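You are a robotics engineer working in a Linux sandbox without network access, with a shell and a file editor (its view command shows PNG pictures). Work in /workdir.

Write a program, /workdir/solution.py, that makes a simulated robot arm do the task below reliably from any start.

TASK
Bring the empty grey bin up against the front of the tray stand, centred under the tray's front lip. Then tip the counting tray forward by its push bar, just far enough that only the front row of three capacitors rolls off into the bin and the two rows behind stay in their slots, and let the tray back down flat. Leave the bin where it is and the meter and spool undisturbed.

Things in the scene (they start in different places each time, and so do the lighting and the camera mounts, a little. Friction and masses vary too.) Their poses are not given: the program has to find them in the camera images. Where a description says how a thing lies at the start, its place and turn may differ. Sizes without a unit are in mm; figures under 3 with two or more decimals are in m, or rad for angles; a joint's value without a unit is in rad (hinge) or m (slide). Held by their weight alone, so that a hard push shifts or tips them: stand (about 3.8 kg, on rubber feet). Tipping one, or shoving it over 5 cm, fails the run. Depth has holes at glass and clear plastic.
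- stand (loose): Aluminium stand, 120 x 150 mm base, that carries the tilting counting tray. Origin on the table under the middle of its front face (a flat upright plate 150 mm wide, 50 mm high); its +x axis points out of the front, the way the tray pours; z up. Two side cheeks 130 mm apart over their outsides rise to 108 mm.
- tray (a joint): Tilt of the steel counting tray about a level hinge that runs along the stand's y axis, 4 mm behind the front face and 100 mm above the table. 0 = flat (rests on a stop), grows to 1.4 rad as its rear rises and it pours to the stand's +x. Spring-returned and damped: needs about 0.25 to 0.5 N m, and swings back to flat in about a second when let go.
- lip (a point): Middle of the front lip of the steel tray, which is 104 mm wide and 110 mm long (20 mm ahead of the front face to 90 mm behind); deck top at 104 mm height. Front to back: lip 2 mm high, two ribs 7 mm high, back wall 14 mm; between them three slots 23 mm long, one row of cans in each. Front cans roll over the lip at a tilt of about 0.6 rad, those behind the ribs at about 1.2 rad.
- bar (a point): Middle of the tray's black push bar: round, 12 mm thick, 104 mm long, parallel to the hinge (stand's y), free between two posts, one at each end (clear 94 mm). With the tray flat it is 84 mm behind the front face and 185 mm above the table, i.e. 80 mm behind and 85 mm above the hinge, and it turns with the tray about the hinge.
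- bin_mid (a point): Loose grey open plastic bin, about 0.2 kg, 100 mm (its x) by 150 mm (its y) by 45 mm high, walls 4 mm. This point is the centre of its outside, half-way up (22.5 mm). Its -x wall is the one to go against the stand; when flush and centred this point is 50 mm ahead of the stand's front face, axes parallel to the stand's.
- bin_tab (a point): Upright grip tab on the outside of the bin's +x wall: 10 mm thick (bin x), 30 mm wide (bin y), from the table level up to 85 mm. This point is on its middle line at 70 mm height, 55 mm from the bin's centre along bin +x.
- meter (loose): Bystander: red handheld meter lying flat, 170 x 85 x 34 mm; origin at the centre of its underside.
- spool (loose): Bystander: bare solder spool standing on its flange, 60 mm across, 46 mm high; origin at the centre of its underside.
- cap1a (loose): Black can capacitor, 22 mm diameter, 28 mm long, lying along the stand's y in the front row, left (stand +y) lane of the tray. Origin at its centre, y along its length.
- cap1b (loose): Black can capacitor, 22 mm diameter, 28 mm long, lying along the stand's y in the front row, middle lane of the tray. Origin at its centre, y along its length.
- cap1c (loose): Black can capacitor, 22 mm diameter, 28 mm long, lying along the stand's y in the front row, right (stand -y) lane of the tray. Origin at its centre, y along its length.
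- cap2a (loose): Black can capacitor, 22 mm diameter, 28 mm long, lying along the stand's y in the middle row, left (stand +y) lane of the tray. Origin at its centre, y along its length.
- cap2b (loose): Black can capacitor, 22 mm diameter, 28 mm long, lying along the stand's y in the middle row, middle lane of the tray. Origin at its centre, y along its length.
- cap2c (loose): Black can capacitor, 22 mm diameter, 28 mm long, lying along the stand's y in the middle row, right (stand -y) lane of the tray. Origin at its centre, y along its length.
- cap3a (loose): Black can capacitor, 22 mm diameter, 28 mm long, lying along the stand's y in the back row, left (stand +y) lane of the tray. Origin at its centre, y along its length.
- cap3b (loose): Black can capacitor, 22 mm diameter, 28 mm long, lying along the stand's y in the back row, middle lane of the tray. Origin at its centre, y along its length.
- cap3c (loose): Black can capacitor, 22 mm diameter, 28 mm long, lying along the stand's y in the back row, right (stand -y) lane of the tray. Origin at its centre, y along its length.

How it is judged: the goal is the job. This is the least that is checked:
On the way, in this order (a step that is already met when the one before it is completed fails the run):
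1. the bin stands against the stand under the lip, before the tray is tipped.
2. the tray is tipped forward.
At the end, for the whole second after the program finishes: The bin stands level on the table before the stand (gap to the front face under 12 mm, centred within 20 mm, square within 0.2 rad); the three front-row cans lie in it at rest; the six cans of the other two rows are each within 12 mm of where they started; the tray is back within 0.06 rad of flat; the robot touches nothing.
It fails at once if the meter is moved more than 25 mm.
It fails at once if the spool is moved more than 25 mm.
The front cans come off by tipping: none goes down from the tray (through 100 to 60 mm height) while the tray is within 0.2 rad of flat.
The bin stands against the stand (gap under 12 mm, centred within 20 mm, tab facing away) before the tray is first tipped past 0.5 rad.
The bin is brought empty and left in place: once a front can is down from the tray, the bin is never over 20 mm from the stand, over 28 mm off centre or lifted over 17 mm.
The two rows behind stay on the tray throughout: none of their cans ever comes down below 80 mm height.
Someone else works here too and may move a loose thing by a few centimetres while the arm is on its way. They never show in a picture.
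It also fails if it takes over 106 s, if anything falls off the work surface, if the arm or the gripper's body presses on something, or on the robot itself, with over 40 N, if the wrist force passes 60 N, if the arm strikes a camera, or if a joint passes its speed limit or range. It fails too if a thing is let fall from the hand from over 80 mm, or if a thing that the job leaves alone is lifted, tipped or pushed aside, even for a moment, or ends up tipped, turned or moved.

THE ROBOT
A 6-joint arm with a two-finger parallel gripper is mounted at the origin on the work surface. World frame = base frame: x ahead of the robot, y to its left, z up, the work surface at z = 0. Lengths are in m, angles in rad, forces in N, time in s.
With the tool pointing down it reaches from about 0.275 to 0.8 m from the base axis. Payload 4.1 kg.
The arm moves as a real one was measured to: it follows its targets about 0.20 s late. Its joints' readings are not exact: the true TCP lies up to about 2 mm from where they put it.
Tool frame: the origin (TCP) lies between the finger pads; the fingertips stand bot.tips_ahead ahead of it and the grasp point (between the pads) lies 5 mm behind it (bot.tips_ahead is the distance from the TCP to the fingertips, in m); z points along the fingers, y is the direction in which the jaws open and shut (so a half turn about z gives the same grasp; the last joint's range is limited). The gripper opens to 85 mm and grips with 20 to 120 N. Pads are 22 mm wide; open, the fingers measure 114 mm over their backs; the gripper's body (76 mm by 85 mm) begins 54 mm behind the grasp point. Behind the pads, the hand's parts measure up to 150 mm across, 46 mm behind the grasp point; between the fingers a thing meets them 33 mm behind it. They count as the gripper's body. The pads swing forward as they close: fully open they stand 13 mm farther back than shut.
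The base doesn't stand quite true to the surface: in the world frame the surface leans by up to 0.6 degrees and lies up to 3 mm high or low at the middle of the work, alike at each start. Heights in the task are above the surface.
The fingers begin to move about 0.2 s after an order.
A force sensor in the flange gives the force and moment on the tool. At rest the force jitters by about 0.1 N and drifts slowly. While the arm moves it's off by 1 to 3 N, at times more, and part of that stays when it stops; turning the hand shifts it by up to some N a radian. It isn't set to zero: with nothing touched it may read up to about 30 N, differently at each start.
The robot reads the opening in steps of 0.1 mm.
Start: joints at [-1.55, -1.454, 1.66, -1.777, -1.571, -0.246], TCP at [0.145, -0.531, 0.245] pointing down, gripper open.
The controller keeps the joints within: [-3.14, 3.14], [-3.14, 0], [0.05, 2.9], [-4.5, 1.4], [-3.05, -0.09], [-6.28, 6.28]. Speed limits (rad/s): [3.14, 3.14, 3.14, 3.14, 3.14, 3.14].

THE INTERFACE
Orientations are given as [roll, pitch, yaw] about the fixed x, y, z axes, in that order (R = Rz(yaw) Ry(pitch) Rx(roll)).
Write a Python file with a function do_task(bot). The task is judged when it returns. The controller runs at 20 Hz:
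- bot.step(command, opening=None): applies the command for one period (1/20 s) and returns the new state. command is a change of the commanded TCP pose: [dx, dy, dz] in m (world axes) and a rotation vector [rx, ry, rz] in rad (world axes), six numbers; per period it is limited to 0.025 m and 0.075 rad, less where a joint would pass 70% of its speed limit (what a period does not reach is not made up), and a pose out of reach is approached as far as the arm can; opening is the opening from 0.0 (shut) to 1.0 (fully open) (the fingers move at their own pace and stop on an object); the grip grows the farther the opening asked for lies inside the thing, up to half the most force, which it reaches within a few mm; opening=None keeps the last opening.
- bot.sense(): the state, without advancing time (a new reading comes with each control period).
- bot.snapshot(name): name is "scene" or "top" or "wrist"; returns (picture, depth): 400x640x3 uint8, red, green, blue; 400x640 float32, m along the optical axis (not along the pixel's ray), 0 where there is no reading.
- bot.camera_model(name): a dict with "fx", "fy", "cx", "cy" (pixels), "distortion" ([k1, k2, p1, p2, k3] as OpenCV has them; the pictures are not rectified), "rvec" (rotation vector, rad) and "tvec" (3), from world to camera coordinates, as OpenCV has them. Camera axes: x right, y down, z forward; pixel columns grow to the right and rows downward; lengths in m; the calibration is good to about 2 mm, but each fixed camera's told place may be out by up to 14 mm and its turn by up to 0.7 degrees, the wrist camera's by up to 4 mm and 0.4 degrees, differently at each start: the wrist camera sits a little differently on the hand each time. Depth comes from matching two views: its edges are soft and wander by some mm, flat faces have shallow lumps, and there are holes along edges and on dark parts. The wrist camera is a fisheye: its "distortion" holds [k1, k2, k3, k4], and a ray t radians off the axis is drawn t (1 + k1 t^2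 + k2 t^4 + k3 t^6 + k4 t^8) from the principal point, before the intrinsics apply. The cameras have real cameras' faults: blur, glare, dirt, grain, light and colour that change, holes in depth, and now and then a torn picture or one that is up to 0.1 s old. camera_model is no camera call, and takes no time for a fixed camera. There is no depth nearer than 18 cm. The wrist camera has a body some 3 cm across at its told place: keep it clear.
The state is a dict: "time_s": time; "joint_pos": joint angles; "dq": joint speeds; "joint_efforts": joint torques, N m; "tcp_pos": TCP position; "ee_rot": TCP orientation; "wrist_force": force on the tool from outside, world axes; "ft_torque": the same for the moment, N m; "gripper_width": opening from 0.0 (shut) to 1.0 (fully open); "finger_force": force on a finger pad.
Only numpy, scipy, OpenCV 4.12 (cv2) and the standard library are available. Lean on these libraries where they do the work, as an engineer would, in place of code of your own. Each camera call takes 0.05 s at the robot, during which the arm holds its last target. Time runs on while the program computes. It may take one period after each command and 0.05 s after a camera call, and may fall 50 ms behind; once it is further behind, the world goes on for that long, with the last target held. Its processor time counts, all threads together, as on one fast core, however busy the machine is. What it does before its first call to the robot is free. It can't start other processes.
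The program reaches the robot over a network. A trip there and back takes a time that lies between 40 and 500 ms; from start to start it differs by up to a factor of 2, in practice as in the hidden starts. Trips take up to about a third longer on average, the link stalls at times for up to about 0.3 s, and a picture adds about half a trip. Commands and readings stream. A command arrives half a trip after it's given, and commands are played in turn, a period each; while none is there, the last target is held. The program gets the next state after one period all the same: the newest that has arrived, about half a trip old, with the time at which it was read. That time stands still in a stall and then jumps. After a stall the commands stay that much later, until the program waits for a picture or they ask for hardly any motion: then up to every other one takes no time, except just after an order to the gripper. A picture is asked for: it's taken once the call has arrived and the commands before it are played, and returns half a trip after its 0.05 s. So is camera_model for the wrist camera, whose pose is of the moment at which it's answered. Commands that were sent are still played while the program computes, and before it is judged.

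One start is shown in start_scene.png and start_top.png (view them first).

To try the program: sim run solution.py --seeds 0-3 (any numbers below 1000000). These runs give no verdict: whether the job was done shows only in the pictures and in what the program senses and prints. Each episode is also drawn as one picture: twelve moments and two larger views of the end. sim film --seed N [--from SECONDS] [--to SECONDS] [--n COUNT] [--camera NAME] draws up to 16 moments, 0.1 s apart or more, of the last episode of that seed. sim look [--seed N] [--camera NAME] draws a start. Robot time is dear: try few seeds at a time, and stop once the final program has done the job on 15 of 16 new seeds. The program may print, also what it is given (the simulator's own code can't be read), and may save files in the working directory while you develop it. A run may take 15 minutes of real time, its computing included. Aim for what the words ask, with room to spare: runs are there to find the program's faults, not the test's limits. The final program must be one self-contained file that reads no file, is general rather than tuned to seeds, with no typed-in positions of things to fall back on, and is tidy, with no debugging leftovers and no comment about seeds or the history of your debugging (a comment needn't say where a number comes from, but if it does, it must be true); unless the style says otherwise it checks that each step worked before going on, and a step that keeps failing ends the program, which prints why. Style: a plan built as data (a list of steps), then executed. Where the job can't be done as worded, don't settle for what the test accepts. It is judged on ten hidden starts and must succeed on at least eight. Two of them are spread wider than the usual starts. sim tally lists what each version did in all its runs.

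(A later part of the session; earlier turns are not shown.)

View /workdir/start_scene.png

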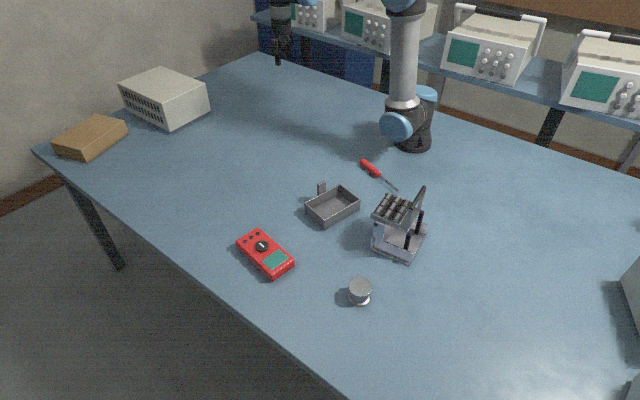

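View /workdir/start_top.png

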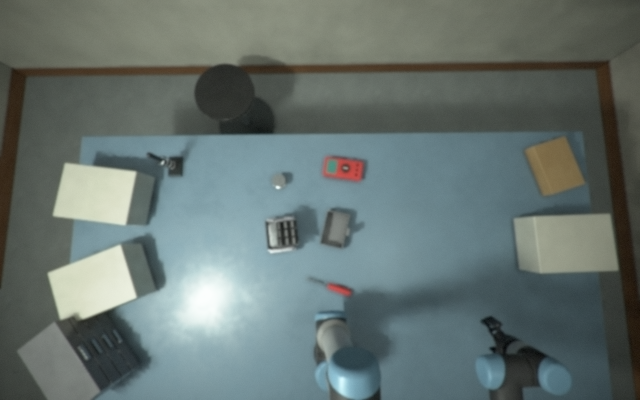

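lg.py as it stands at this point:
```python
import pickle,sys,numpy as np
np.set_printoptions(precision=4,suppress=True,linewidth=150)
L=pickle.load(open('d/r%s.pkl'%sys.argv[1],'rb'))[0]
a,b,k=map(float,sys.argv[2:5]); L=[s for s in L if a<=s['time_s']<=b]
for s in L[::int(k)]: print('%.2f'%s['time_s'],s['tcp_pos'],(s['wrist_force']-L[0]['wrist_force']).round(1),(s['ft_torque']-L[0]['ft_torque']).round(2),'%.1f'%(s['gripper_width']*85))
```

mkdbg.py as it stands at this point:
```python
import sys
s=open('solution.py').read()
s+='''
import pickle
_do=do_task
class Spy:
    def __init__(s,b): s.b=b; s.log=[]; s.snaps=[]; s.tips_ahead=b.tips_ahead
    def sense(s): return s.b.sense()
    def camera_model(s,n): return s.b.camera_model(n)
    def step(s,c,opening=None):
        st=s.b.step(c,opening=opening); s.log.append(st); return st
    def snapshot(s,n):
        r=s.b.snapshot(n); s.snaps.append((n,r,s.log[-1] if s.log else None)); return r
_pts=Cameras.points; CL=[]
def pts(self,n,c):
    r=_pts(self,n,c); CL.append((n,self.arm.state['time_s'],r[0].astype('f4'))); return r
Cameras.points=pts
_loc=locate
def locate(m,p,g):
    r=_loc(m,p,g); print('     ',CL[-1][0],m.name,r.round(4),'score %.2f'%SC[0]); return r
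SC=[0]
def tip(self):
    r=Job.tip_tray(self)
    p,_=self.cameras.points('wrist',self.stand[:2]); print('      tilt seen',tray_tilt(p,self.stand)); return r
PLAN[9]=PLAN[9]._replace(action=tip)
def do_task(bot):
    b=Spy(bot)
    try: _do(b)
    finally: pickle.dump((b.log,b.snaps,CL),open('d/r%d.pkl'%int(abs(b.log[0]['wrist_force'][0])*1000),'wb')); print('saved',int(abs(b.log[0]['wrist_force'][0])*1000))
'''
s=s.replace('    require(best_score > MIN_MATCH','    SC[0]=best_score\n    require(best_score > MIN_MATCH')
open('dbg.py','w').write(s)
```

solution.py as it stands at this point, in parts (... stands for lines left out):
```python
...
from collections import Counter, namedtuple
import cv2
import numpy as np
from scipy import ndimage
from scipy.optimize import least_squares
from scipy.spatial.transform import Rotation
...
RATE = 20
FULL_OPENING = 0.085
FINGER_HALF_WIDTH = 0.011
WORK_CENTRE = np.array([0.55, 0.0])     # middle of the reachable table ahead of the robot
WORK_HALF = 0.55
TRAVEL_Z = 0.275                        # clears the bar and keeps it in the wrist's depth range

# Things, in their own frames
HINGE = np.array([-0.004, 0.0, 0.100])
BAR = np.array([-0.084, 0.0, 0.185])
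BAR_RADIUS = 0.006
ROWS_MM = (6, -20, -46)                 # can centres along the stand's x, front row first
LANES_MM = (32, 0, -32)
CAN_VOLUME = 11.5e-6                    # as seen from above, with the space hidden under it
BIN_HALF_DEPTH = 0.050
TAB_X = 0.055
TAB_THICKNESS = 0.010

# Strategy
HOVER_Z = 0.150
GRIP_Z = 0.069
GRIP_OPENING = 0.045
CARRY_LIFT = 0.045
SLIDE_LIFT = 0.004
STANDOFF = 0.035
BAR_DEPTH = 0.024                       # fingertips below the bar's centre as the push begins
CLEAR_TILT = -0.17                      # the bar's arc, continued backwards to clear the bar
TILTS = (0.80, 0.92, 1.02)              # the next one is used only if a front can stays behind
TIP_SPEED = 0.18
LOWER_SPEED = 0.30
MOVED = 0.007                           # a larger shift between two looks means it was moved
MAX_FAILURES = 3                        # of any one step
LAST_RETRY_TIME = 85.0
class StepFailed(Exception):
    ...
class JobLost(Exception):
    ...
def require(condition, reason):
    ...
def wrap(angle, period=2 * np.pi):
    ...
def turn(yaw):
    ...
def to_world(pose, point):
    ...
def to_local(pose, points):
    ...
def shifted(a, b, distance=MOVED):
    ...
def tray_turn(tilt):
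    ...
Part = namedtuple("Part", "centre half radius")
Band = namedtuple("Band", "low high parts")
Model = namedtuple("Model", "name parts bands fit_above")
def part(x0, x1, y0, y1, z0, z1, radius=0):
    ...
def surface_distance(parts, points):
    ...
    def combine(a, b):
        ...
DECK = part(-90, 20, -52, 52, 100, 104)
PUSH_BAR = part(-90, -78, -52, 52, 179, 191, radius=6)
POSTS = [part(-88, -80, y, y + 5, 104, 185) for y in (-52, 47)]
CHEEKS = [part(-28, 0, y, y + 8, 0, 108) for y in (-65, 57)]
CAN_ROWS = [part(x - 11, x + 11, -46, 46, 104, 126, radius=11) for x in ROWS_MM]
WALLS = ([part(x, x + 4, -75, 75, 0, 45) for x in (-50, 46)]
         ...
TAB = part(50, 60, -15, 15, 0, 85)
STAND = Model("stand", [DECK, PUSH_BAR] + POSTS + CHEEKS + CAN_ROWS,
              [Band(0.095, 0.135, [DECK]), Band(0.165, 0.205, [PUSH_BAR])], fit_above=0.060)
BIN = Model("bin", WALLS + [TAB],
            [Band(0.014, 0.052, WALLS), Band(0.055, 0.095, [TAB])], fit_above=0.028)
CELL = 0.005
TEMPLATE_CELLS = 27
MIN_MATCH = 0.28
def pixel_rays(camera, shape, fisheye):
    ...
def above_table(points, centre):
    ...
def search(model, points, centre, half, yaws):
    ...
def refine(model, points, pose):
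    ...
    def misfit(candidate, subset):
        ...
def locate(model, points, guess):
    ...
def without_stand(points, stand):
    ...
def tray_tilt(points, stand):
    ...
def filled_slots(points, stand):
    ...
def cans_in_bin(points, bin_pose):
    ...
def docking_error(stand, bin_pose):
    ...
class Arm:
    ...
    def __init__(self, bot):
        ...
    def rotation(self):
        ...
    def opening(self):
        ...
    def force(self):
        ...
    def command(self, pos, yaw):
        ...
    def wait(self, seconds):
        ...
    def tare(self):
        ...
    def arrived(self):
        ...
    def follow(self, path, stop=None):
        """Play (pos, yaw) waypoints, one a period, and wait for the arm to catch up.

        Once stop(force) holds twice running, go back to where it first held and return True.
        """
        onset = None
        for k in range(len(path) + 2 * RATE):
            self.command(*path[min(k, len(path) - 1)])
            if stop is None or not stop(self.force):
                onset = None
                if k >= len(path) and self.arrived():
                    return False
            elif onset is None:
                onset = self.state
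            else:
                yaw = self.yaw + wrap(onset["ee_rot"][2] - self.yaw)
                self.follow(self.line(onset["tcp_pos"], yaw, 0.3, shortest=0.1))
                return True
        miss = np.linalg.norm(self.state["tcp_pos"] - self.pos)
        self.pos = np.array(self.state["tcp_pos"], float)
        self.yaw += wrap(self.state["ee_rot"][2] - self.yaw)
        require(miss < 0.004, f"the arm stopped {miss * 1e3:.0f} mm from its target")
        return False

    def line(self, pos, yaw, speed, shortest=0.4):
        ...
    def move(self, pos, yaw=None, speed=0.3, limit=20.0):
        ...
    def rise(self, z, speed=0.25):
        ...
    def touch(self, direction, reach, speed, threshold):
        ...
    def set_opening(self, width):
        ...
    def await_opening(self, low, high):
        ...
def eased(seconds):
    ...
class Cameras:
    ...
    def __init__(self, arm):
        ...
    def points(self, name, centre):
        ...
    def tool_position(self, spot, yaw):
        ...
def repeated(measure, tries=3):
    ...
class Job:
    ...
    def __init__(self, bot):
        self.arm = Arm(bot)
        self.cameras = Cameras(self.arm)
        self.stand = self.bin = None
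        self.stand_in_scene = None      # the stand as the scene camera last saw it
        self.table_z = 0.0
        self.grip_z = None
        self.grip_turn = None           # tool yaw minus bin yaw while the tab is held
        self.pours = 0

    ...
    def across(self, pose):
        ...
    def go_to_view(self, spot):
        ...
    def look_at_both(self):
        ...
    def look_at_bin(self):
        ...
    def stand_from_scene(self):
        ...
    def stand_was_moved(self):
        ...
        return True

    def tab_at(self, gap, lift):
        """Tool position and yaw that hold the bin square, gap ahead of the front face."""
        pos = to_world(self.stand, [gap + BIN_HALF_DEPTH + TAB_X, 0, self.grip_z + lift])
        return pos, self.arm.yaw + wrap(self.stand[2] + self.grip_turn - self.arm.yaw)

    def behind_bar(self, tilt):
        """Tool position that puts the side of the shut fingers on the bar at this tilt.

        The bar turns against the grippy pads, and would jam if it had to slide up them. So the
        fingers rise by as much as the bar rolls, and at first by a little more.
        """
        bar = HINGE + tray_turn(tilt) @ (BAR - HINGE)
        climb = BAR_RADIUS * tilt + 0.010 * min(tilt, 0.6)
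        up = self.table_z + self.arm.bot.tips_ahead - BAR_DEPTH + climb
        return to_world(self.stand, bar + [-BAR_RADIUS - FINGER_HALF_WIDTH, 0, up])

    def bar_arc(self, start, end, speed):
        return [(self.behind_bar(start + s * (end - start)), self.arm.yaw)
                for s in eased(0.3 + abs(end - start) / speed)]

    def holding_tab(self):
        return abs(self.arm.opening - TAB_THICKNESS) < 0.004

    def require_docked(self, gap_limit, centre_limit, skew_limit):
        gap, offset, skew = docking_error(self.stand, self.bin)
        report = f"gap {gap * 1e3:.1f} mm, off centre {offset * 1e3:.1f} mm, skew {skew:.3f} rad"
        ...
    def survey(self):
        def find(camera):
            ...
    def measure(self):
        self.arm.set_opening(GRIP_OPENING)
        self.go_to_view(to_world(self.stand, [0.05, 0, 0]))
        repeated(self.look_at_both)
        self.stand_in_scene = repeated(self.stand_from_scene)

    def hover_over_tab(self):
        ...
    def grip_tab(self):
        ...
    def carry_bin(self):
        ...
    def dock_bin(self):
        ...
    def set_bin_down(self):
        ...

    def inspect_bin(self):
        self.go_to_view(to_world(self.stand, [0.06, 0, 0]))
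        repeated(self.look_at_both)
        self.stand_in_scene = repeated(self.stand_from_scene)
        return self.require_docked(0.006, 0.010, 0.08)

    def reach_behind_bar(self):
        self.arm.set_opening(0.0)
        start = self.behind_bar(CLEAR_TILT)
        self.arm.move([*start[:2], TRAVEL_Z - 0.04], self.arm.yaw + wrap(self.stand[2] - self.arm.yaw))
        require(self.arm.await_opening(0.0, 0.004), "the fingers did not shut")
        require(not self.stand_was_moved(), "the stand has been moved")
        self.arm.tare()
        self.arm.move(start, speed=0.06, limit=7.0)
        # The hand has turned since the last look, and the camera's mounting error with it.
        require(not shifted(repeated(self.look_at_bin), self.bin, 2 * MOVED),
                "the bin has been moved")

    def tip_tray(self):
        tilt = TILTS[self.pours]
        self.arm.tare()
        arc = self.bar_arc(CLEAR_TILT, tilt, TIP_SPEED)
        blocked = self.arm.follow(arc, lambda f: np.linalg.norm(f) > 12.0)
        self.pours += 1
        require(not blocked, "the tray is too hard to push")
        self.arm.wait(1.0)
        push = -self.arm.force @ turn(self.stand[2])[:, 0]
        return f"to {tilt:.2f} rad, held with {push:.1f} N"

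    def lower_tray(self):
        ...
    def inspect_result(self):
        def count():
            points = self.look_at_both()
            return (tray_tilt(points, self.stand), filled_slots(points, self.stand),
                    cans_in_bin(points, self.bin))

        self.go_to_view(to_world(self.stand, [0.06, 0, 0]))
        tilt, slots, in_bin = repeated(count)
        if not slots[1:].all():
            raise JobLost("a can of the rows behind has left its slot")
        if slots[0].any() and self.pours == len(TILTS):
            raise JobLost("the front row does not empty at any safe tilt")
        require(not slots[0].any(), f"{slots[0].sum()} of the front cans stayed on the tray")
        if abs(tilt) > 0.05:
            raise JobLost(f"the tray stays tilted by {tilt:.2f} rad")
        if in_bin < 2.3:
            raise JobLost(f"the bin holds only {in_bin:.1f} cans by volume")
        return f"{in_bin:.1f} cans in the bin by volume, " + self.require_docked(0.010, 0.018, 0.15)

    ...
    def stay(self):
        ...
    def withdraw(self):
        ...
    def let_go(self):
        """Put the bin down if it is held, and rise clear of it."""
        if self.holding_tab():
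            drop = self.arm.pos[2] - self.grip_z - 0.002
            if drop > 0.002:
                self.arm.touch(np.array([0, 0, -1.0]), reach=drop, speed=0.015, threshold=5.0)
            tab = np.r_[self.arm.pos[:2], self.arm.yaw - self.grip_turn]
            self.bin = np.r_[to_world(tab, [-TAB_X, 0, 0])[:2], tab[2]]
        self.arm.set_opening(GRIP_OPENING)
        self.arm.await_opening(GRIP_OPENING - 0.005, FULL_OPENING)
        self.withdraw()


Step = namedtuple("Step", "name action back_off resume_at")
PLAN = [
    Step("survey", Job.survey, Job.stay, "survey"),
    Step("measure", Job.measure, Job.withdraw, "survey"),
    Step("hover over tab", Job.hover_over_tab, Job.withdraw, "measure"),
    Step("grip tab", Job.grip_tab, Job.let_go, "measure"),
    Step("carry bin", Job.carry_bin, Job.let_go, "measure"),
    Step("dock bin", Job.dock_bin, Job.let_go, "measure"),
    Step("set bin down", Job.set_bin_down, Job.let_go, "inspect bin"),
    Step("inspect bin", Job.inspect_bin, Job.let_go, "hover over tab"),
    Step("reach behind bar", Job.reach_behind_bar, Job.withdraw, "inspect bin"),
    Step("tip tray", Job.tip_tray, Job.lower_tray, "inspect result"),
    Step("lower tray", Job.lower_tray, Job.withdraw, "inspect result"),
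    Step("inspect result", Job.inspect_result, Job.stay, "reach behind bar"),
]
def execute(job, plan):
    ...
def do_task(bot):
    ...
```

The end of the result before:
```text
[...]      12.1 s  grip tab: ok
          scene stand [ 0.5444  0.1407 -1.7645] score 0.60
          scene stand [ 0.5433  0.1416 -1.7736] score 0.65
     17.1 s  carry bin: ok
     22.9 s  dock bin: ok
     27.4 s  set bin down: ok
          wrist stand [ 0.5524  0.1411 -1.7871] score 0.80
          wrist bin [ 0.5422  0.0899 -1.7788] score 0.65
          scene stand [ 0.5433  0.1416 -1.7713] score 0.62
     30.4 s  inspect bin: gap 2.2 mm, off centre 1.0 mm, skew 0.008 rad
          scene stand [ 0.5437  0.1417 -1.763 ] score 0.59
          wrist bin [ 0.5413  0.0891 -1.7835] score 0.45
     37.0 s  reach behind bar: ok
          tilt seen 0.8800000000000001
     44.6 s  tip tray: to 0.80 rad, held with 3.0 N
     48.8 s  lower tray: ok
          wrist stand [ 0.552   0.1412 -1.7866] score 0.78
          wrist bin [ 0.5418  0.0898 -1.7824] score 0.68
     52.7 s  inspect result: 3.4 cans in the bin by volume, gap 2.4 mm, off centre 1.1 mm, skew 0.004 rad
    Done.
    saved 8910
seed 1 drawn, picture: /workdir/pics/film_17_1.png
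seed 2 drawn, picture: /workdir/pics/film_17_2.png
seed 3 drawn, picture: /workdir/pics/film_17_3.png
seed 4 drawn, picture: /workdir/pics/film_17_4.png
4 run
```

```bash
cd /workdir; python3 lg.py 999 36 48 5; python3 lg.py 8910 37.3 45 5;  python3 lg.py 304 22 28 3; cat > v3.py <<'E'
import pickle,sys,numpy as np,cv2
import solution as S
rows=[]
for r in sys.argv[1:]:
    log,snaps,CL=pickle.load(open('d/r%s.pkl'%r,'rb'))
    w=[i for i,s in enumerate(snaps) if s[0]=='wrist'][-4:]
    ims=[]
    P=CL[w[0]][2]; st=S.locate(S.STAND,P,S.search(S.STAND,P,S.WORK_CENTRE,.5,np.arange(0,6.28,.13)))
    for i in w[1:]:
        ims.append(cv2.resize(snaps[i][1][0][70:250,230:410,::-1],(330,330),interpolation=2))
        A=S.to_local(st,CL[i][2]); A=A[(abs(A[:,:2])<.13).all(1)]; A=A[np.argsort(A[:,2])]
        I=np.zeros((165,165,3),'u1'); u=((A[:,:2]+.13)*165/.26).astype(int)
        I[164-u[:,1],u[:,0]]=cv2.applyColorMap(np.clip(A[:,2]*1800+20,0,255).astype('u1')[:,None],cv2.COLORMAP_TURBO)[:,0]
        ims.append(cv2.resize(I,(330,330),interpolation=0))
    rows.append(np.hstack(ims))
    P=CL[w[0]][2]; b=S.locate(S.BIN,S.without_stand(P,st),np.r_[S.to_world(st,[.05,0,0])[:2],st[2]])
    print(r,'empty',S.cans_in_bin(P,b),S.filled_slots(P,st).sum(),S.tray_tilt(P,st),'end',S.cans_in_bin(CL[w[-1]][2],b),S.tray_tilt(CL[w[-1]][2],st))
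cv2.imwrite('pics/v3.png',np.vstack(rows))
E
python3 v3.py 999 304 3462 8910
```

View /workdir/pics/v3.png

```text
36.12 [0.5017 0.2534 0.1575] [0. 0. 0.] [0. 0. 0.] 0.0
36.36 [0.5017 0.2534 0.1575] [ 0.1 -0.  -0.2] [-0.01  0.01  0.01] 0.0
36.61 [0.5017 0.2534 0.1575] [-0.2 -0.1 -0.1] [ 0.   -0.02  0.  ] 0.0
36.85 [0.5017 0.2531 0.1579] [ 0.3 -0.1 -0.4] [-0.01  0.    0.01] 0.0
37.12 [0.502  0.2521 0.1595] [ 0.1 -0.1 -1. ] [ 0.01 -0.01  0.  ] 0.0
37.37 [0.5024 0.2504 0.162 ] [ 0.5  0.9 -0.8] [0.01 0.01 0.01] 0.0
37.60 [0.5029 0.2483 0.165 ] [ 0.5  0.5 -0.8] [ 0.02 -0.01  0.01] 0.0
37.87 [0.5037 0.2452 0.1693] [ 0.1 -0.2 -1.1] [ 0.01 -0.01 -0.  ] 0.0
38.11 [0.5045 0.2416 0.1736] [-0.3  0.1 -1.2] [ 0.01 -0.01  0.  ] 0.0
38.36 [0.5055 0.2374 0.1784] [ 0.9 -0.4 -0.4] [ 0.02 -0.    0.02] 0.0
38.61 [0.5066 0.2328 0.1832] [ 0.5  2.4 -3.7] [ 0.62 -0.01  0.01] 0.0
38.87 [0.5079 0.2272 0.1883] [ 0.1  2.4 -4.1] [0.58 0.05 0.02] 0.0
39.11 [0.5092 0.2217 0.1929] [-0.1  2.8 -3.3] [0.59 0.11 0.01] 0.0
39.35 [0.5106 0.2157 0.1974] [-0.7  2.8 -3.6] [ 0.58  0.15 -0.  ] 0.0
39.62 [0.5123 0.2088 0.2019] [ 0.2  1.8 -3.5] [ 0.6   0.15 -0.01] 0.0
39.85 [0.5138 0.2026 0.2054] [-1.1  2.4 -3.5] [ 0.62  0.17 -0.  ] 0.0
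40.11 [0.5154 0.196  0.2087] [-1.   2.1 -3.5] [0.59 0.18 0.02] 0.0
40.36 [0.5166 0.1911 0.2108] [-0.6  2.  -3.4] [ 0.63  0.16 -0.01] 0.0
40.62 [0.5181 0.1847 0.2132] [-0.2  2.3 -4. ] [0.64 0.17 0.  ] 0.0
40.87 [0.5195 0.1788 0.2149] [-0.6  2.6 -3.1] [0.64 0.21 0.02] 0.0
41.11 [0.5208 0.1735 0.2159] [-1.1  2.6 -1.9] [0.67 0.34 0.01] 0.0
41.37 [0.5221 0.1685 0.2167] [-1.4  2.6 -0.1] [0.7  0.43 0.01] -0.0
41.61 [0.5231 0.1646 0.2171] [-0.7  2.9 -0.5] [0.72 0.26 0.  ] 0.0
41.86 [0.5239 0.1614 0.2173] [-1.3  2.2  0.3] [0.68 0.27 0.01] 0.0
42.12 [0.5244 0.1592 0.2174] [-1.   2.4  0.9] [0.66 0.32 0.01] 0.0
42.35 [0.5247 0.1582 0.2175] [-1.1  2.6  1.2] [ 0.6   0.35 -0.02] 0.0
42.61 [0.5247 0.1579 0.2175] [-1.4  2.6  1.2] [0.61 0.33 0.  ] 0.0
42.86 [0.5247 0.1579 0.2175] [-1.2  2.5  1.2] [ 0.6   0.35 -0.  ] 0.0
43.12 [0.5247 0.1579 0.2175] [-1.2  2.5  0.8] [ 0.6   0.33 -0.01] 0.0
43.72 [0.5247 0.1579 0.2175] [-1.1  2.7  1. ] [ 0.6   0.34 -0.01] 0.0
43.97 [0.5247 0.158  0.2175] [-1.3  2.6  1.2] [0.59 0.35 0.01] 0.0
44.23 [0.5245 0.159  0.2175] [-1.4  2.1  0.7] [ 0.56  0.31 -0.  ] 0.0
44.47 [0.5237 0.162  0.2173] [-0.5  2.1  0.1] [ 0.53  0.22 -0.01] 0.0
44.72 [0.5224 0.1676 0.2168] [-0.5  1.5 -2.1] [0.51 0.1  0.01] 0.0
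44.97 [0.5205 0.1753 0.2157] [ 0.6  0.6 -3.2] [ 0.44 -0.01  0.02] 0.0
45.22 [0.5183 0.1846 0.2133] [-0.1  0.9 -1.4] [0.46 0.03 0.01] 0.0
45.47 [0.5159 0.1949 0.2095] [-0.8  2.3  2.1] [0.67 0.24 0.02] -0.0
45.73 [0.5133 0.2061 0.2041] [-1.7  2.8  3.6] [1.03 0.47 0.01] -0.0
45.98 [0.5107 0.2167 0.1976] [-1.6  4.8  5.8] [1.48 0.64 0.  ] -0.0
46.22 [0.5085 0.2263 0.1904] [-2.5  7.5  6.7] [1.86 0.69 0.01] -0.0
46.48 [0.5063 0.2352 0.1821] [-2.4  8.7  6.8] [ 2.14  0.64 -0.01] -0.0
46.71 [0.5047 0.241  0.1743] [ 0.9 -0.7 -1.4] [ 0.01 -0.01 -0.01] 0.0
46.98 [0.5032 0.2469 0.1668] [-0.2 -0.3  0.4] [ 0.01 -0.02  0.01] 0.0
47.22 [0.5023 0.2507 0.1616] [-0.2 -0.3 -0.1] [ 0.02 -0.01  0.01] 0.0
47.48 [0.5018 0.2528 0.1584] [ 0.3 -0.6 -0.1] [-0.   -0.01 -0.01] 0.0
47.72 [0.5017 0.2533 0.1576] [ 0.6 -0.6 -0.3] [-0.02 -0.02  0.01] 0.0
47.98 [0.5016 0.2533 0.1596] [ 0.8 -0.2 -1.4] [ 0.01 -0.02  0.01] 0.0
37.48 [0.5769 0.2527 0.1547] [0. 0. 0.] [0. 0. 0.] 0.0
37.73 [0.5769 0.2527 0.1546] [-0.3 -0.   0.1] [-0.02  0.01  0.  ] 0.0
37.98 [0.5769 0.2525 0.1548] [-0.2 -0.3  0.2] [0.01 0.02 0.01] 0.0
38.23 [0.5767 0.252  0.1557] [-0.4 -0.4  0.7] [-0.    0.    0.01] 0.0
38.48 [0.5764 0.2506 0.1578] [-0.4  0.1  0. ] [-0.02  0.02  0.03] 0.0
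38.73 [0.576  0.2487 0.1607] [-0.2  0.2 -0.4] [-0.    0.02  0.02] 0.0
38.98 [0.5754 0.2461 0.1642] [-0.5 -0.4 -0.6] [-0.02  0.01  0.01] 0.0
39.22 [0.5747 0.2429 0.1683] [-0.7  0.2  0. ] [-0.01  0.01 -0.  ] 0.0
39.47 [0.5739 0.239  0.173 ] [-0.7  0.  -0.8] [0.   0.01 0.01] 0.0
39.73 [0.5728 0.2345 0.1779] [ 1.1  2.7 -2.6] [ 0.57 -0.19  0.01] 0.0
39.98 [0.5716 0.2293 0.1829] [ 0.5  2.9 -1.9] [ 0.58 -0.17  0.02] 0.0
40.19 [0.5705 0.2245 0.1872] [ 0.   2.5 -2.7] [ 0.58 -0.13  0.  ] 0.0
40.48 [0.5692 0.2183 0.1922] [-0.1  1.8 -1.8] [ 0.56 -0.11  0.03] 0.0
40.73 [0.5681 0.2136 0.1955] [ 0.8  2.  -2.6] [ 0.58 -0.15  0.  ] 0.0
40.98 [0.5668 0.2072 0.1995] [ 0.6  2.7 -2.4] [ 0.63 -0.12  0.01] 0.0
41.22 [0.5653 0.2007 0.2031] [ 0.2  1.8 -3. ] [ 0.62 -0.14  0.02] 0.0
41.48 [0.5638 0.1939 0.2065] [ 0.6  2.  -2.6] [ 0.63 -0.14  0.03] 0.0
41.73 [0.5624 0.1873 0.2091] [-0.1  3.2 -2.6] [ 0.64 -0.11 -0.01] 0.0
41.98 [0.561  0.1811 0.2113] [ 0.2  3.1 -1.8] [ 0.65 -0.12  0.01] 0.0
42.23 [0.5597 0.1753 0.2126] [ 0.5  2.4 -2.6] [ 0.66 -0.18  0.03] -0.0
42.48 [0.5586 0.17   0.2135] [ 0.7  3.1 -2.1] [ 0.69 -0.17  0.  ] -0.0
42.73 [0.5577 0.1656 0.2141] [0.6 2.9 0. ] [ 0.73 -0.09  0.02] 0.0
42.98 [0.5569 0.1619 0.2144] [ 0.2  2.8 -0.1] [ 0.71 -0.08 -0.  ] 0.0
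43.23 [0.5563 0.1591 0.2146] [-0.3  2.7  0. ] [ 0.7  -0.05 -0.  ] 0.0
43.48 [0.5559 0.1574 0.2146] [-0.1  2.9  0.2] [ 0.68 -0.02 -0.  ] 0.0
43.73 [0.5558 0.1568 0.2146] [-0.1  2.9  0.4] [ 0.67 -0.02  0.02] 0.0
43.98 [0.5557 0.1568 0.2146] [-0.1  2.7  0.5] [ 0.65 -0.03  0.01] 0.0
44.23 [0.5557 0.1568 0.2146] [0.  2.7 0.5] [ 0.67 -0.03  0.02] 0.0
44.47 [0.5557 0.1568 0.2146] [0.1 2.8 0.6] [ 0.66 -0.03 -0.  ] 0.0
22.03 [0.523  0.0108 0.0721] [0. 0. 0.] [0. 0. 0.] 9.0
22.18 [0.5231 0.0111 0.0721] [0.1 0.1 0.3] [-0.01  0.   -0.  ] 9.0
22.32 [0.5231 0.0114 0.0721] [-0.1  0.   0.4] [-0.   -0.02 -0.01] 9.0
22.48 [0.5232 0.0117 0.0721] [-0.1 -0.1 -0.2] [ 0.01  0.   -0.02] 9.0
22.62 [0.5233 0.0119 0.0721] [-0.1 -0.3  0. ] [-0.01 -0.02 -0.02] 9.0
22.77 [0.5233 0.0122 0.0721] [-0.3 -0.4  0.2] [-0.    0.   -0.01] 9.0
22.93 [0.5234 0.0125 0.0721] [-0.3 -0.  -0.1] [ 0.01 -0.01 -0.01] 9.0
23.08 [0.5235 0.0128 0.0721] [-0.3 -0.1 -0.1] [-0.1   0.01  0.  ] 9.0
23.23 [0.5235 0.013  0.0722] [-0.3 -1.4  0.6] [-0.4   0.02  0.07] 9.0
23.38 [0.5236 0.0131 0.0722] [-0.4 -2.6  0.9] [-0.81  0.05  0.13] 9.0
23.53 [0.5237 0.0133 0.0722] [-0.3 -4.4  0.9] [-1.2   0.05  0.22] 9.0
23.68 [0.5238 0.0134 0.0723] [-0.5 -5.6  1.2] [-1.61  0.08  0.27] 9.0
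23.82 [0.5238 0.0134 0.0722] [-0.6 -5.5  1.1] [-1.51  0.05  0.24] 9.0
23.97 [0.5236 0.0131 0.0721] [-0.8 -2.7  0.7] [-0.78  0.09  0.15] 9.0
24.12 [0.5235 0.0131 0.072 ] [-0.4 -1.6  0.9] [-0.54  0.08  0.11] 9.0
24.24 [0.5235 0.013  0.072 ] [-0.4 -1.3  1. ] [-0.5   0.07  0.11] 9.0
24.43 [0.5235 0.013  0.0718] [-0.6 -1.4  1.1] [-0.46  0.13  0.1 ] 9.0
24.58 [0.5235 0.013  0.0716] [-0.4 -1.6  1.1] [-0.46  0.13  0.12] 9.0
24.73 [0.5235 0.013  0.0714] [-0.5 -1.4  1.1] [-0.45  0.13  0.11] 9.0
24.88 [0.5235 0.013  0.0712] [-0.5 -1.2  1.2] [-0.47  0.15  0.11] 9.0
25.02 [0.5235 0.013  0.0711] [-0.5 -1.3  1.2] [-0.45  0.16  0.12] 9.0
25.18 [0.5235 0.013  0.0709] [-0.3 -1.3  1.1] [-0.45  0.15  0.11] 9.0
25.32 [0.5235 0.013  0.0707] [-0.5 -1.3  0.8] [-0.45  0.16  0.11] 9.0
25.48 [0.5235 0.013  0.0705] [-1.  -1.5  1.3] [-0.45  0.16  0.12] 9.0
25.62 [0.5235 0.013  0.0704] [-0.7 -1.3  1.2] [-0.45  0.15  0.13] 9.0
25.77 [0.5235 0.013  0.0702] [-0.7 -1.5  1.2] [-0.47  0.16  0.1 ] 9.0
25.93 [0.5235 0.013  0.07  ] [-0.3 -1.4  1.4] [-0.46  0.16  0.12] 9.0
26.07 [0.5235 0.013  0.0698] [-0.5 -1.5  1.3] [-0.48  0.17  0.12] 9.0
26.23 [0.5235 0.013  0.0696] [-0.6 -1.5  1.4] [-0.5   0.16  0.12] 9.0
26.37 [0.5235 0.013  0.0695] [-0.6 -1.6  0.9] [-0.49  0.17  0.13] 9.0
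26.52 [0.5235 0.013  0.0693] [-0.6 -1.7  1.2] [-0.5   0.19  0.1 ] 9.0
26.68 [0.5235 0.013  0.0691] [-1.  -2.   1.9] [-0.5   0.2   0.15] 9.0
26.81 [0.5235 0.013  0.069 ] [-1.8 -2.   3. ] [-0.47  0.3   0.17] 9.0
26.98 [0.5236 0.013  0.0689] [-2.5 -1.8  4.8] [-0.44  0.41  0.2 ] 9.0
27.12 [0.5236 0.013  0.0689] [-3.2 -1.5  7.4] [-0.41  0.65  0.2 ] 9.0
27.27 [0.5237 0.013  0.0689] [-3.6 -1.3  9.5] [-0.35  0.8   0.21] 9.0
27.43 [0.5237 0.0129 0.0689] [-0.7 -0.9  4.1] [-0.29  0.01  0.18] 9.0
27.57 [0.5235 0.013  0.0689] [-0.5 -0.3  3.1] [ 0.14 -0.01 -0.01] 12.5
27.73 [0.5236 0.013  0.0689] [-0.5  0.1  3.3] [ 0.14 -0.04 -0.01] 35.8
27.88 [0.5236 0.013  0.0689] [-0.3 -0.   3.4] [ 0.14 -0.03 -0.01] 45.0
999 empty 0.3868268872408763 9 1.3877787807814457e-17 end 3.729046276227934 1.3877787807814457e-17
304 empty 0.32018615831823455 9 1.3877787807814457e-17 end 3.651087777640509 1.3877787807814457e-17
3462 empty 0.3395157236119975 9 1.3877787807814457e-17 end 3.8161248154128375 1.3877787807814457e-17
8910 empty 0.18487032140078757 9 1.3877787807814457e-17 end 3.5414170548967685 1.3877787807814457e-17
```

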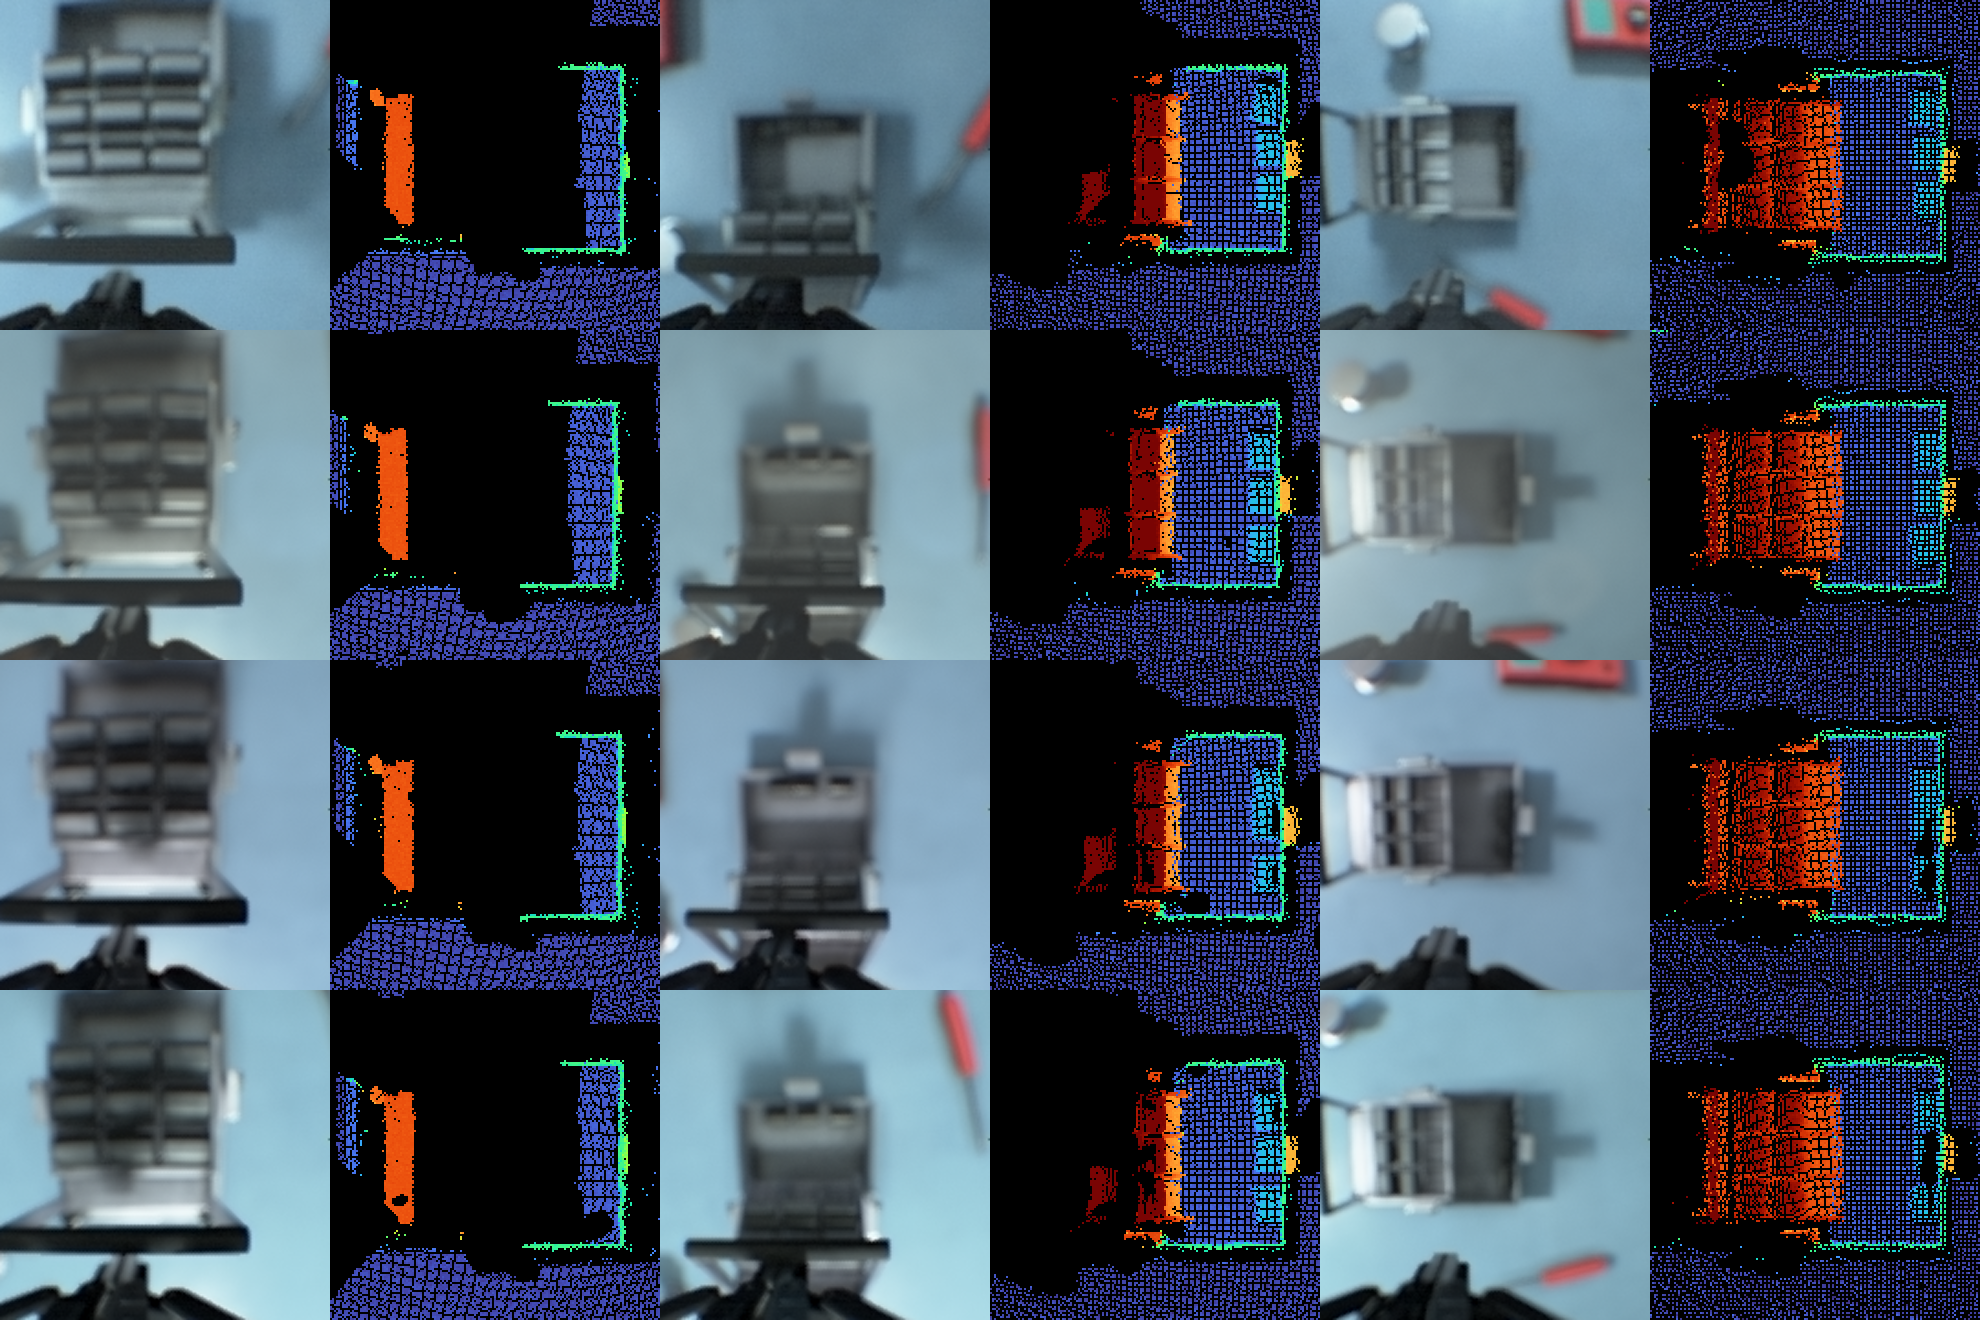

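```bash
cd /workdir; python3 - <<'E'
s=open('solution.py').read()
def rep(a,b):
    global s
    assert s.count(a)==1,a
    s=s.replace(a,b)
a=s.index('    def behind_bar'); b=s.index('    def holding_tab')
s=s[:a]+'''    def behind_bar(self, tilt, peak=CLEAR_TILT):
        """Tool position that puts the side of the shut fingers on the bar at this tilt.

        The bar turns against the grippy pads, and jams if it has to slide up them. So the fingers
        climb by as much as the bar rolls, at first by a little more, and keep what they have
        climbed on the way back from the peak tilt.
        """
        bar = HINGE + tray_turn(tilt) @ (BAR - HINGE)
        peak = max(tilt, peak)
        climb = BAR_RADIUS * peak + 0.010 * min(peak, 0.6)
        up = self.table_z + self.arm.bot.tips_ahead - BAR_DEPTH + climb
        return to_world(self.stand, bar + [-BAR_RADIUS - FINGER_HALF_WIDTH, 0, up])

    def bar_arc(self, start, end, speed):
        return [(self.behind_bar(start + s * (end - start), peak=start), self.arm.yaw)
                for s in eased(0.3 + abs(end - start) / speed)]

'''+s[b:]
a=s.index('    def reach_behind_bar'); b=s.index('    def tip_tray')
s=s[:a]+'''    def reach_behind_bar(self):
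        self.arm.set_opening(0.0)
        start = self.behind_bar(CLEAR_TILT)
        self.arm.move([*start[:2], TRAVEL_Z], self.arm.yaw + wrap(self.stand[2] - self.arm.yaw))
        require(self.arm.await_opening(-0.001, 0.004), "the fingers did not shut")
        # The hand has turned since the last look, and the camera's mounting error with it.
        require(not shifted(repeated(self.look_at_bin), self.bin, 2 * MOVED),
                "the bin has been moved")
        require(not self.stand_was_moved(), "the stand has been moved")
        self.arm.tare()
        self.arm.move(start, speed=0.08, limit=8.0)

'''+s[b:]
rep("CAN_VOLUME = 11.5e-6                    # as seen from above, with the space hidden under it","CAN_VOLUME = 12.1e-6                    # of a lying can, with the space hidden under it")
rep("CARRY_LIFT = 0.045","CARRY_LIFT = 0.040")
rep("len(path) + 2 * RATE","len(path) + 3 * RATE")
rep("speed=0.015, threshold=5.0","speed=0.01, threshold=5.0")
rep('''        self.pours = 0
''','''        self.empty_reading = 0.0        # what cans_in_bin makes of the empty bin's blurred walls
        self.pours = 0
''')
rep('''        repeated(self.look_at_both)
        self.stand_in_scene = repeated(self.stand_from_scene)
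        return self''','''        reading = repeated(lambda: cans_in_bin(self.look_at_both(), self.bin))
        if not self.pours:
            self.empty_reading = reading
        self.stand_in_scene = repeated(self.stand_from_scene)
        return self''')
rep("cans_in_bin(points, self.bin))\n","cans_in_bin(points, self.bin) - self.empty_reading)\n")
rep("in_bin < 2.3","in_bin < 2.5")
open('solution.py','w').write(s)
E
python3 mkdbg.py; cp dbg.py inj.py; cat >> inj.py <<'E'
TILTS=(0.45,0.80,1.02)
N=Counter()
def dock(self):
    N['d']+=1
    if N['d']==1:
        self.stand=np.r_[to_world(self.stand,[0,0.018,0])[:2],self.stand[2]]
    return Job.dock_bin(self)
PLAN[5]=PLAN[5]._replace(action=dock)
E
cp dbg.py inj2.py; cat >> inj2.py <<'E'
TILTS=(1.02,)
N=Counter()
def grip(self):
    N['d']+=1
    if N['d']==1:
        self.bin=np.r_[to_world(self.bin,[0,0.035,0])[:2],self.bin[2]]
    return Job.grip_tab(self)
PLAN[3]=PLAN[3]._replace(action=grip)
E
sim run inj.py --seeds 5; sim run inj2.py --seeds 6
```

```text
seed 5: stopped at 98.90 s: the program stopped with an error, or used up its computing time (98.9 s, 1.5 s of it while the program computed)
  peaks (forces smoothed over 0.04 s; joint_speed as a share of its limit): {'wrist_N': 9.23, 'joint_speed': 0.41}
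  printed:
    Traceback (most recent call last):
      File "/workdir/inj.py", line 712, in do_task
        finally: pickle.dump((b.log,b.snaps,CL),open('d/r%d.pkl'%int(abs(b.log[0]['wrist_force'][0])*1000),'wb')); print('saved',int(abs(b.log[0]['wrist_force'][0])*1000))
                 ~~~~~~~~~~~^^^^^^^^^^^^^^^^^^^^^^^^^^^^^^^^^^^^^^^^^^^^^^^^^^^^^^^^^^^^^^^^^^^^^^^^^^^^^^^^^^^^^
    OSError: [Errno 27] File too large
      0.4 s  survey: ok
          wrist stand [ 0.6035  0.2191 -1.6827] score 0.81
          wrist bin [ 0.5775  0.0749 -2.0033] score 0.77
          scene stand [ 0.6016  0.2151 -1.6556] score 0.66
      6.0 s  measure: ok
          wrist bin [ 0.5776  0.0751 -2.0062] score 0.59
      8.9 s  hover over tab: ok
     12.8 s  grip tab: ok
          scene stand [ 0.6014  0.2157 -1.6712] score 0.64
          scene stand [ 0.6049  0.2148 -1.6321] score 0.63
     17.7 s  carry bin: ok
     25.1 s  dock bin: ok
     29.7 s  set bin down: ok
          wrist stand [ 0.604   0.2193 -1.6826] score 0.83
          wrist bin [ 0.6156  0.1656 -1.6937] score 0.70
          scene stand [ 0.6011  0.2156 -1.662 ] score 0.65
     32.8 s  inspect bin failed: the bin is out of place: gap 2.1 mm, off centre 17.5 mm, skew -0.011 rad
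          wrist bin [ 0.6157  0.1666 -1.6888] score 0.61
     35.7 s  hover over tab: ok
     39.8 s  grip tab: ok
          scene stand [ 0.6026  0.2149 -1.6623] score 0.66
          scene stand [ 0.6023  0.2154 -1.6503] score 0.63
     44.3 s  carry bin: ok
     51.3 s  dock bin: ok
     56.2 s  set bin down: ok
          wrist stand [ 0.6042  0.2193 -1.6859] score 0.81
          wrist bin [ 0.5984  0.1674 -1.683 ] score 0.62
          scene stand [ 0.6051  0.2146 -1.6392] score 0.61
     59.3 s  inspect bin: gap 2.2 mm, off centre 0.3 mm, skew 0.003 rad
     63.4 s  reach behind bar failed: the hand met something on its way
     63.6 s  inspect bin failed: the hand met something on its way
     64.9 s  hover over tab failed: the hand met something on its way
     65.3 s  measure failed: the hand met something on its way
     65.5 s  survey: ok
          wrist stand [ 0.6041  0.2194 -1.681 ] score 0.81
          wrist bin [ 0.5983  0.1679 -1.6888] score 0.64
          scene stand [ 0.6018  0.216  -1.6545] score 0.63
     69.0 s  measure: ok
          wrist bin [ 0.5982  0.1684 -1.6881] score 0.63
     71.5 s  hover over tab: ok
     75.3 s  grip tab: ok
          scene stand [ 0.6019  0.2152 -1.6605] score 0.63
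          scene stand [ 0.6047  0.2154 -1.6424] score 0.64
     79.9 s  carry bin: ok
     86.9 s  dock bin: ok
     91.7 s  set bin down: ok
          wrist stand [ 0.6041  0.2191 -1.6853] score 0.79
          wrist bin [ 0.5993  0.1674 -1.6799] score 0.64
          scene stand [ 0.6015  0.215  -1.655 ] score 0.62
     94.8 s  inspect bin: gap 1.9 mm, off centre 1.1 mm, skew 0.005 rad
     98.8 s  reach behind bar failed: the hand met something on its way
    Stopped: no time is left to try 'reach behind bar' again
seed 5 drawn, picture: /workdir/pics/film_18_5.png
1 run
seed 6: ran (76.71 s, 0.77 s of it while the program computed)
  peaks (forces smoothed over 0.04 s; joint_speed as a share of its limit): {'wrist_N': 10.76, 'joint_speed': 0.43}
  printed:
      0.4 s  survey: ok
          wrist stand [ 0.5199  0.1301 -1.6323] score 0.82
          wrist bin [ 0.5161 -0.0904 -1.7569] score 0.75
          scene stand [ 0.5299  0.133  -1.5955] score 0.62
      5.7 s  measure: ok
          wrist bin [ 0.5154 -0.0906 -1.7541] score 0.61
      9.2 s  hover over tab: ok
     15.4 s  grip tab failed: the fingers closed to 0.0 mm, not on the tab
          wrist stand [ 0.5208  0.1302 -1.6273] score 0.78
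          wrist bin [ 0.5164 -0.0905 -1.7511] score 0.70
          scene stand [ 0.5284  0.1331 -1.5971] score 0.64
     20.5 s  measure: ok
          wrist bin [ 0.5151 -0.0905 -1.7527] score 0.63
     24.0 s  hover over tab: ok
     28.0 s  grip tab: ok
          scene stand [ 0.5286  0.1323 -1.6105] score 0.62
          scene stand [ 0.5291  0.1324 -1.6106] score 0.64
     33.9 s  carry bin: ok
     40.7 s  dock bin: ok
     45.4 s  set bin down: ok
          wrist stand [ 0.5201  0.1303 -1.6304] score 0.77
          wrist bin [ 0.5183  0.0783 -1.6255] score 0.69
          scene stand [ 0.5298  0.1332 -1.6021] score 0.60
     48.6 s  inspect bin: gap 2.1 mm, off centre 1.3 mm, skew 0.005 rad
          wrist bin [ 0.5181  0.0788 -1.6205] score 0.59
          scene stand [ 0.5293  0.1327 -1.5938] score 0.65
     56.6 s  reach behind bar: ok
          tilt seen 1.08
     65.2 s  tip tray: to 1.02 rad, held with 2.5 N
     70.5 s  lower tray: ok
          wrist stand [ 0.5204  0.1299 -1.6297] score 0.77
          wrist bin [ 0.5184  0.0777 -1.6326] score 0.57
     74.6 s  inspect result: 3.0 cans in the bin by volume, gap 2.2 mm, off centre 1.2 mm, skew -0.003 rad
    Done.
    saved 3749
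seed 6 drawn, picture: /workdir/pics/film_19_6.png
1 run
```

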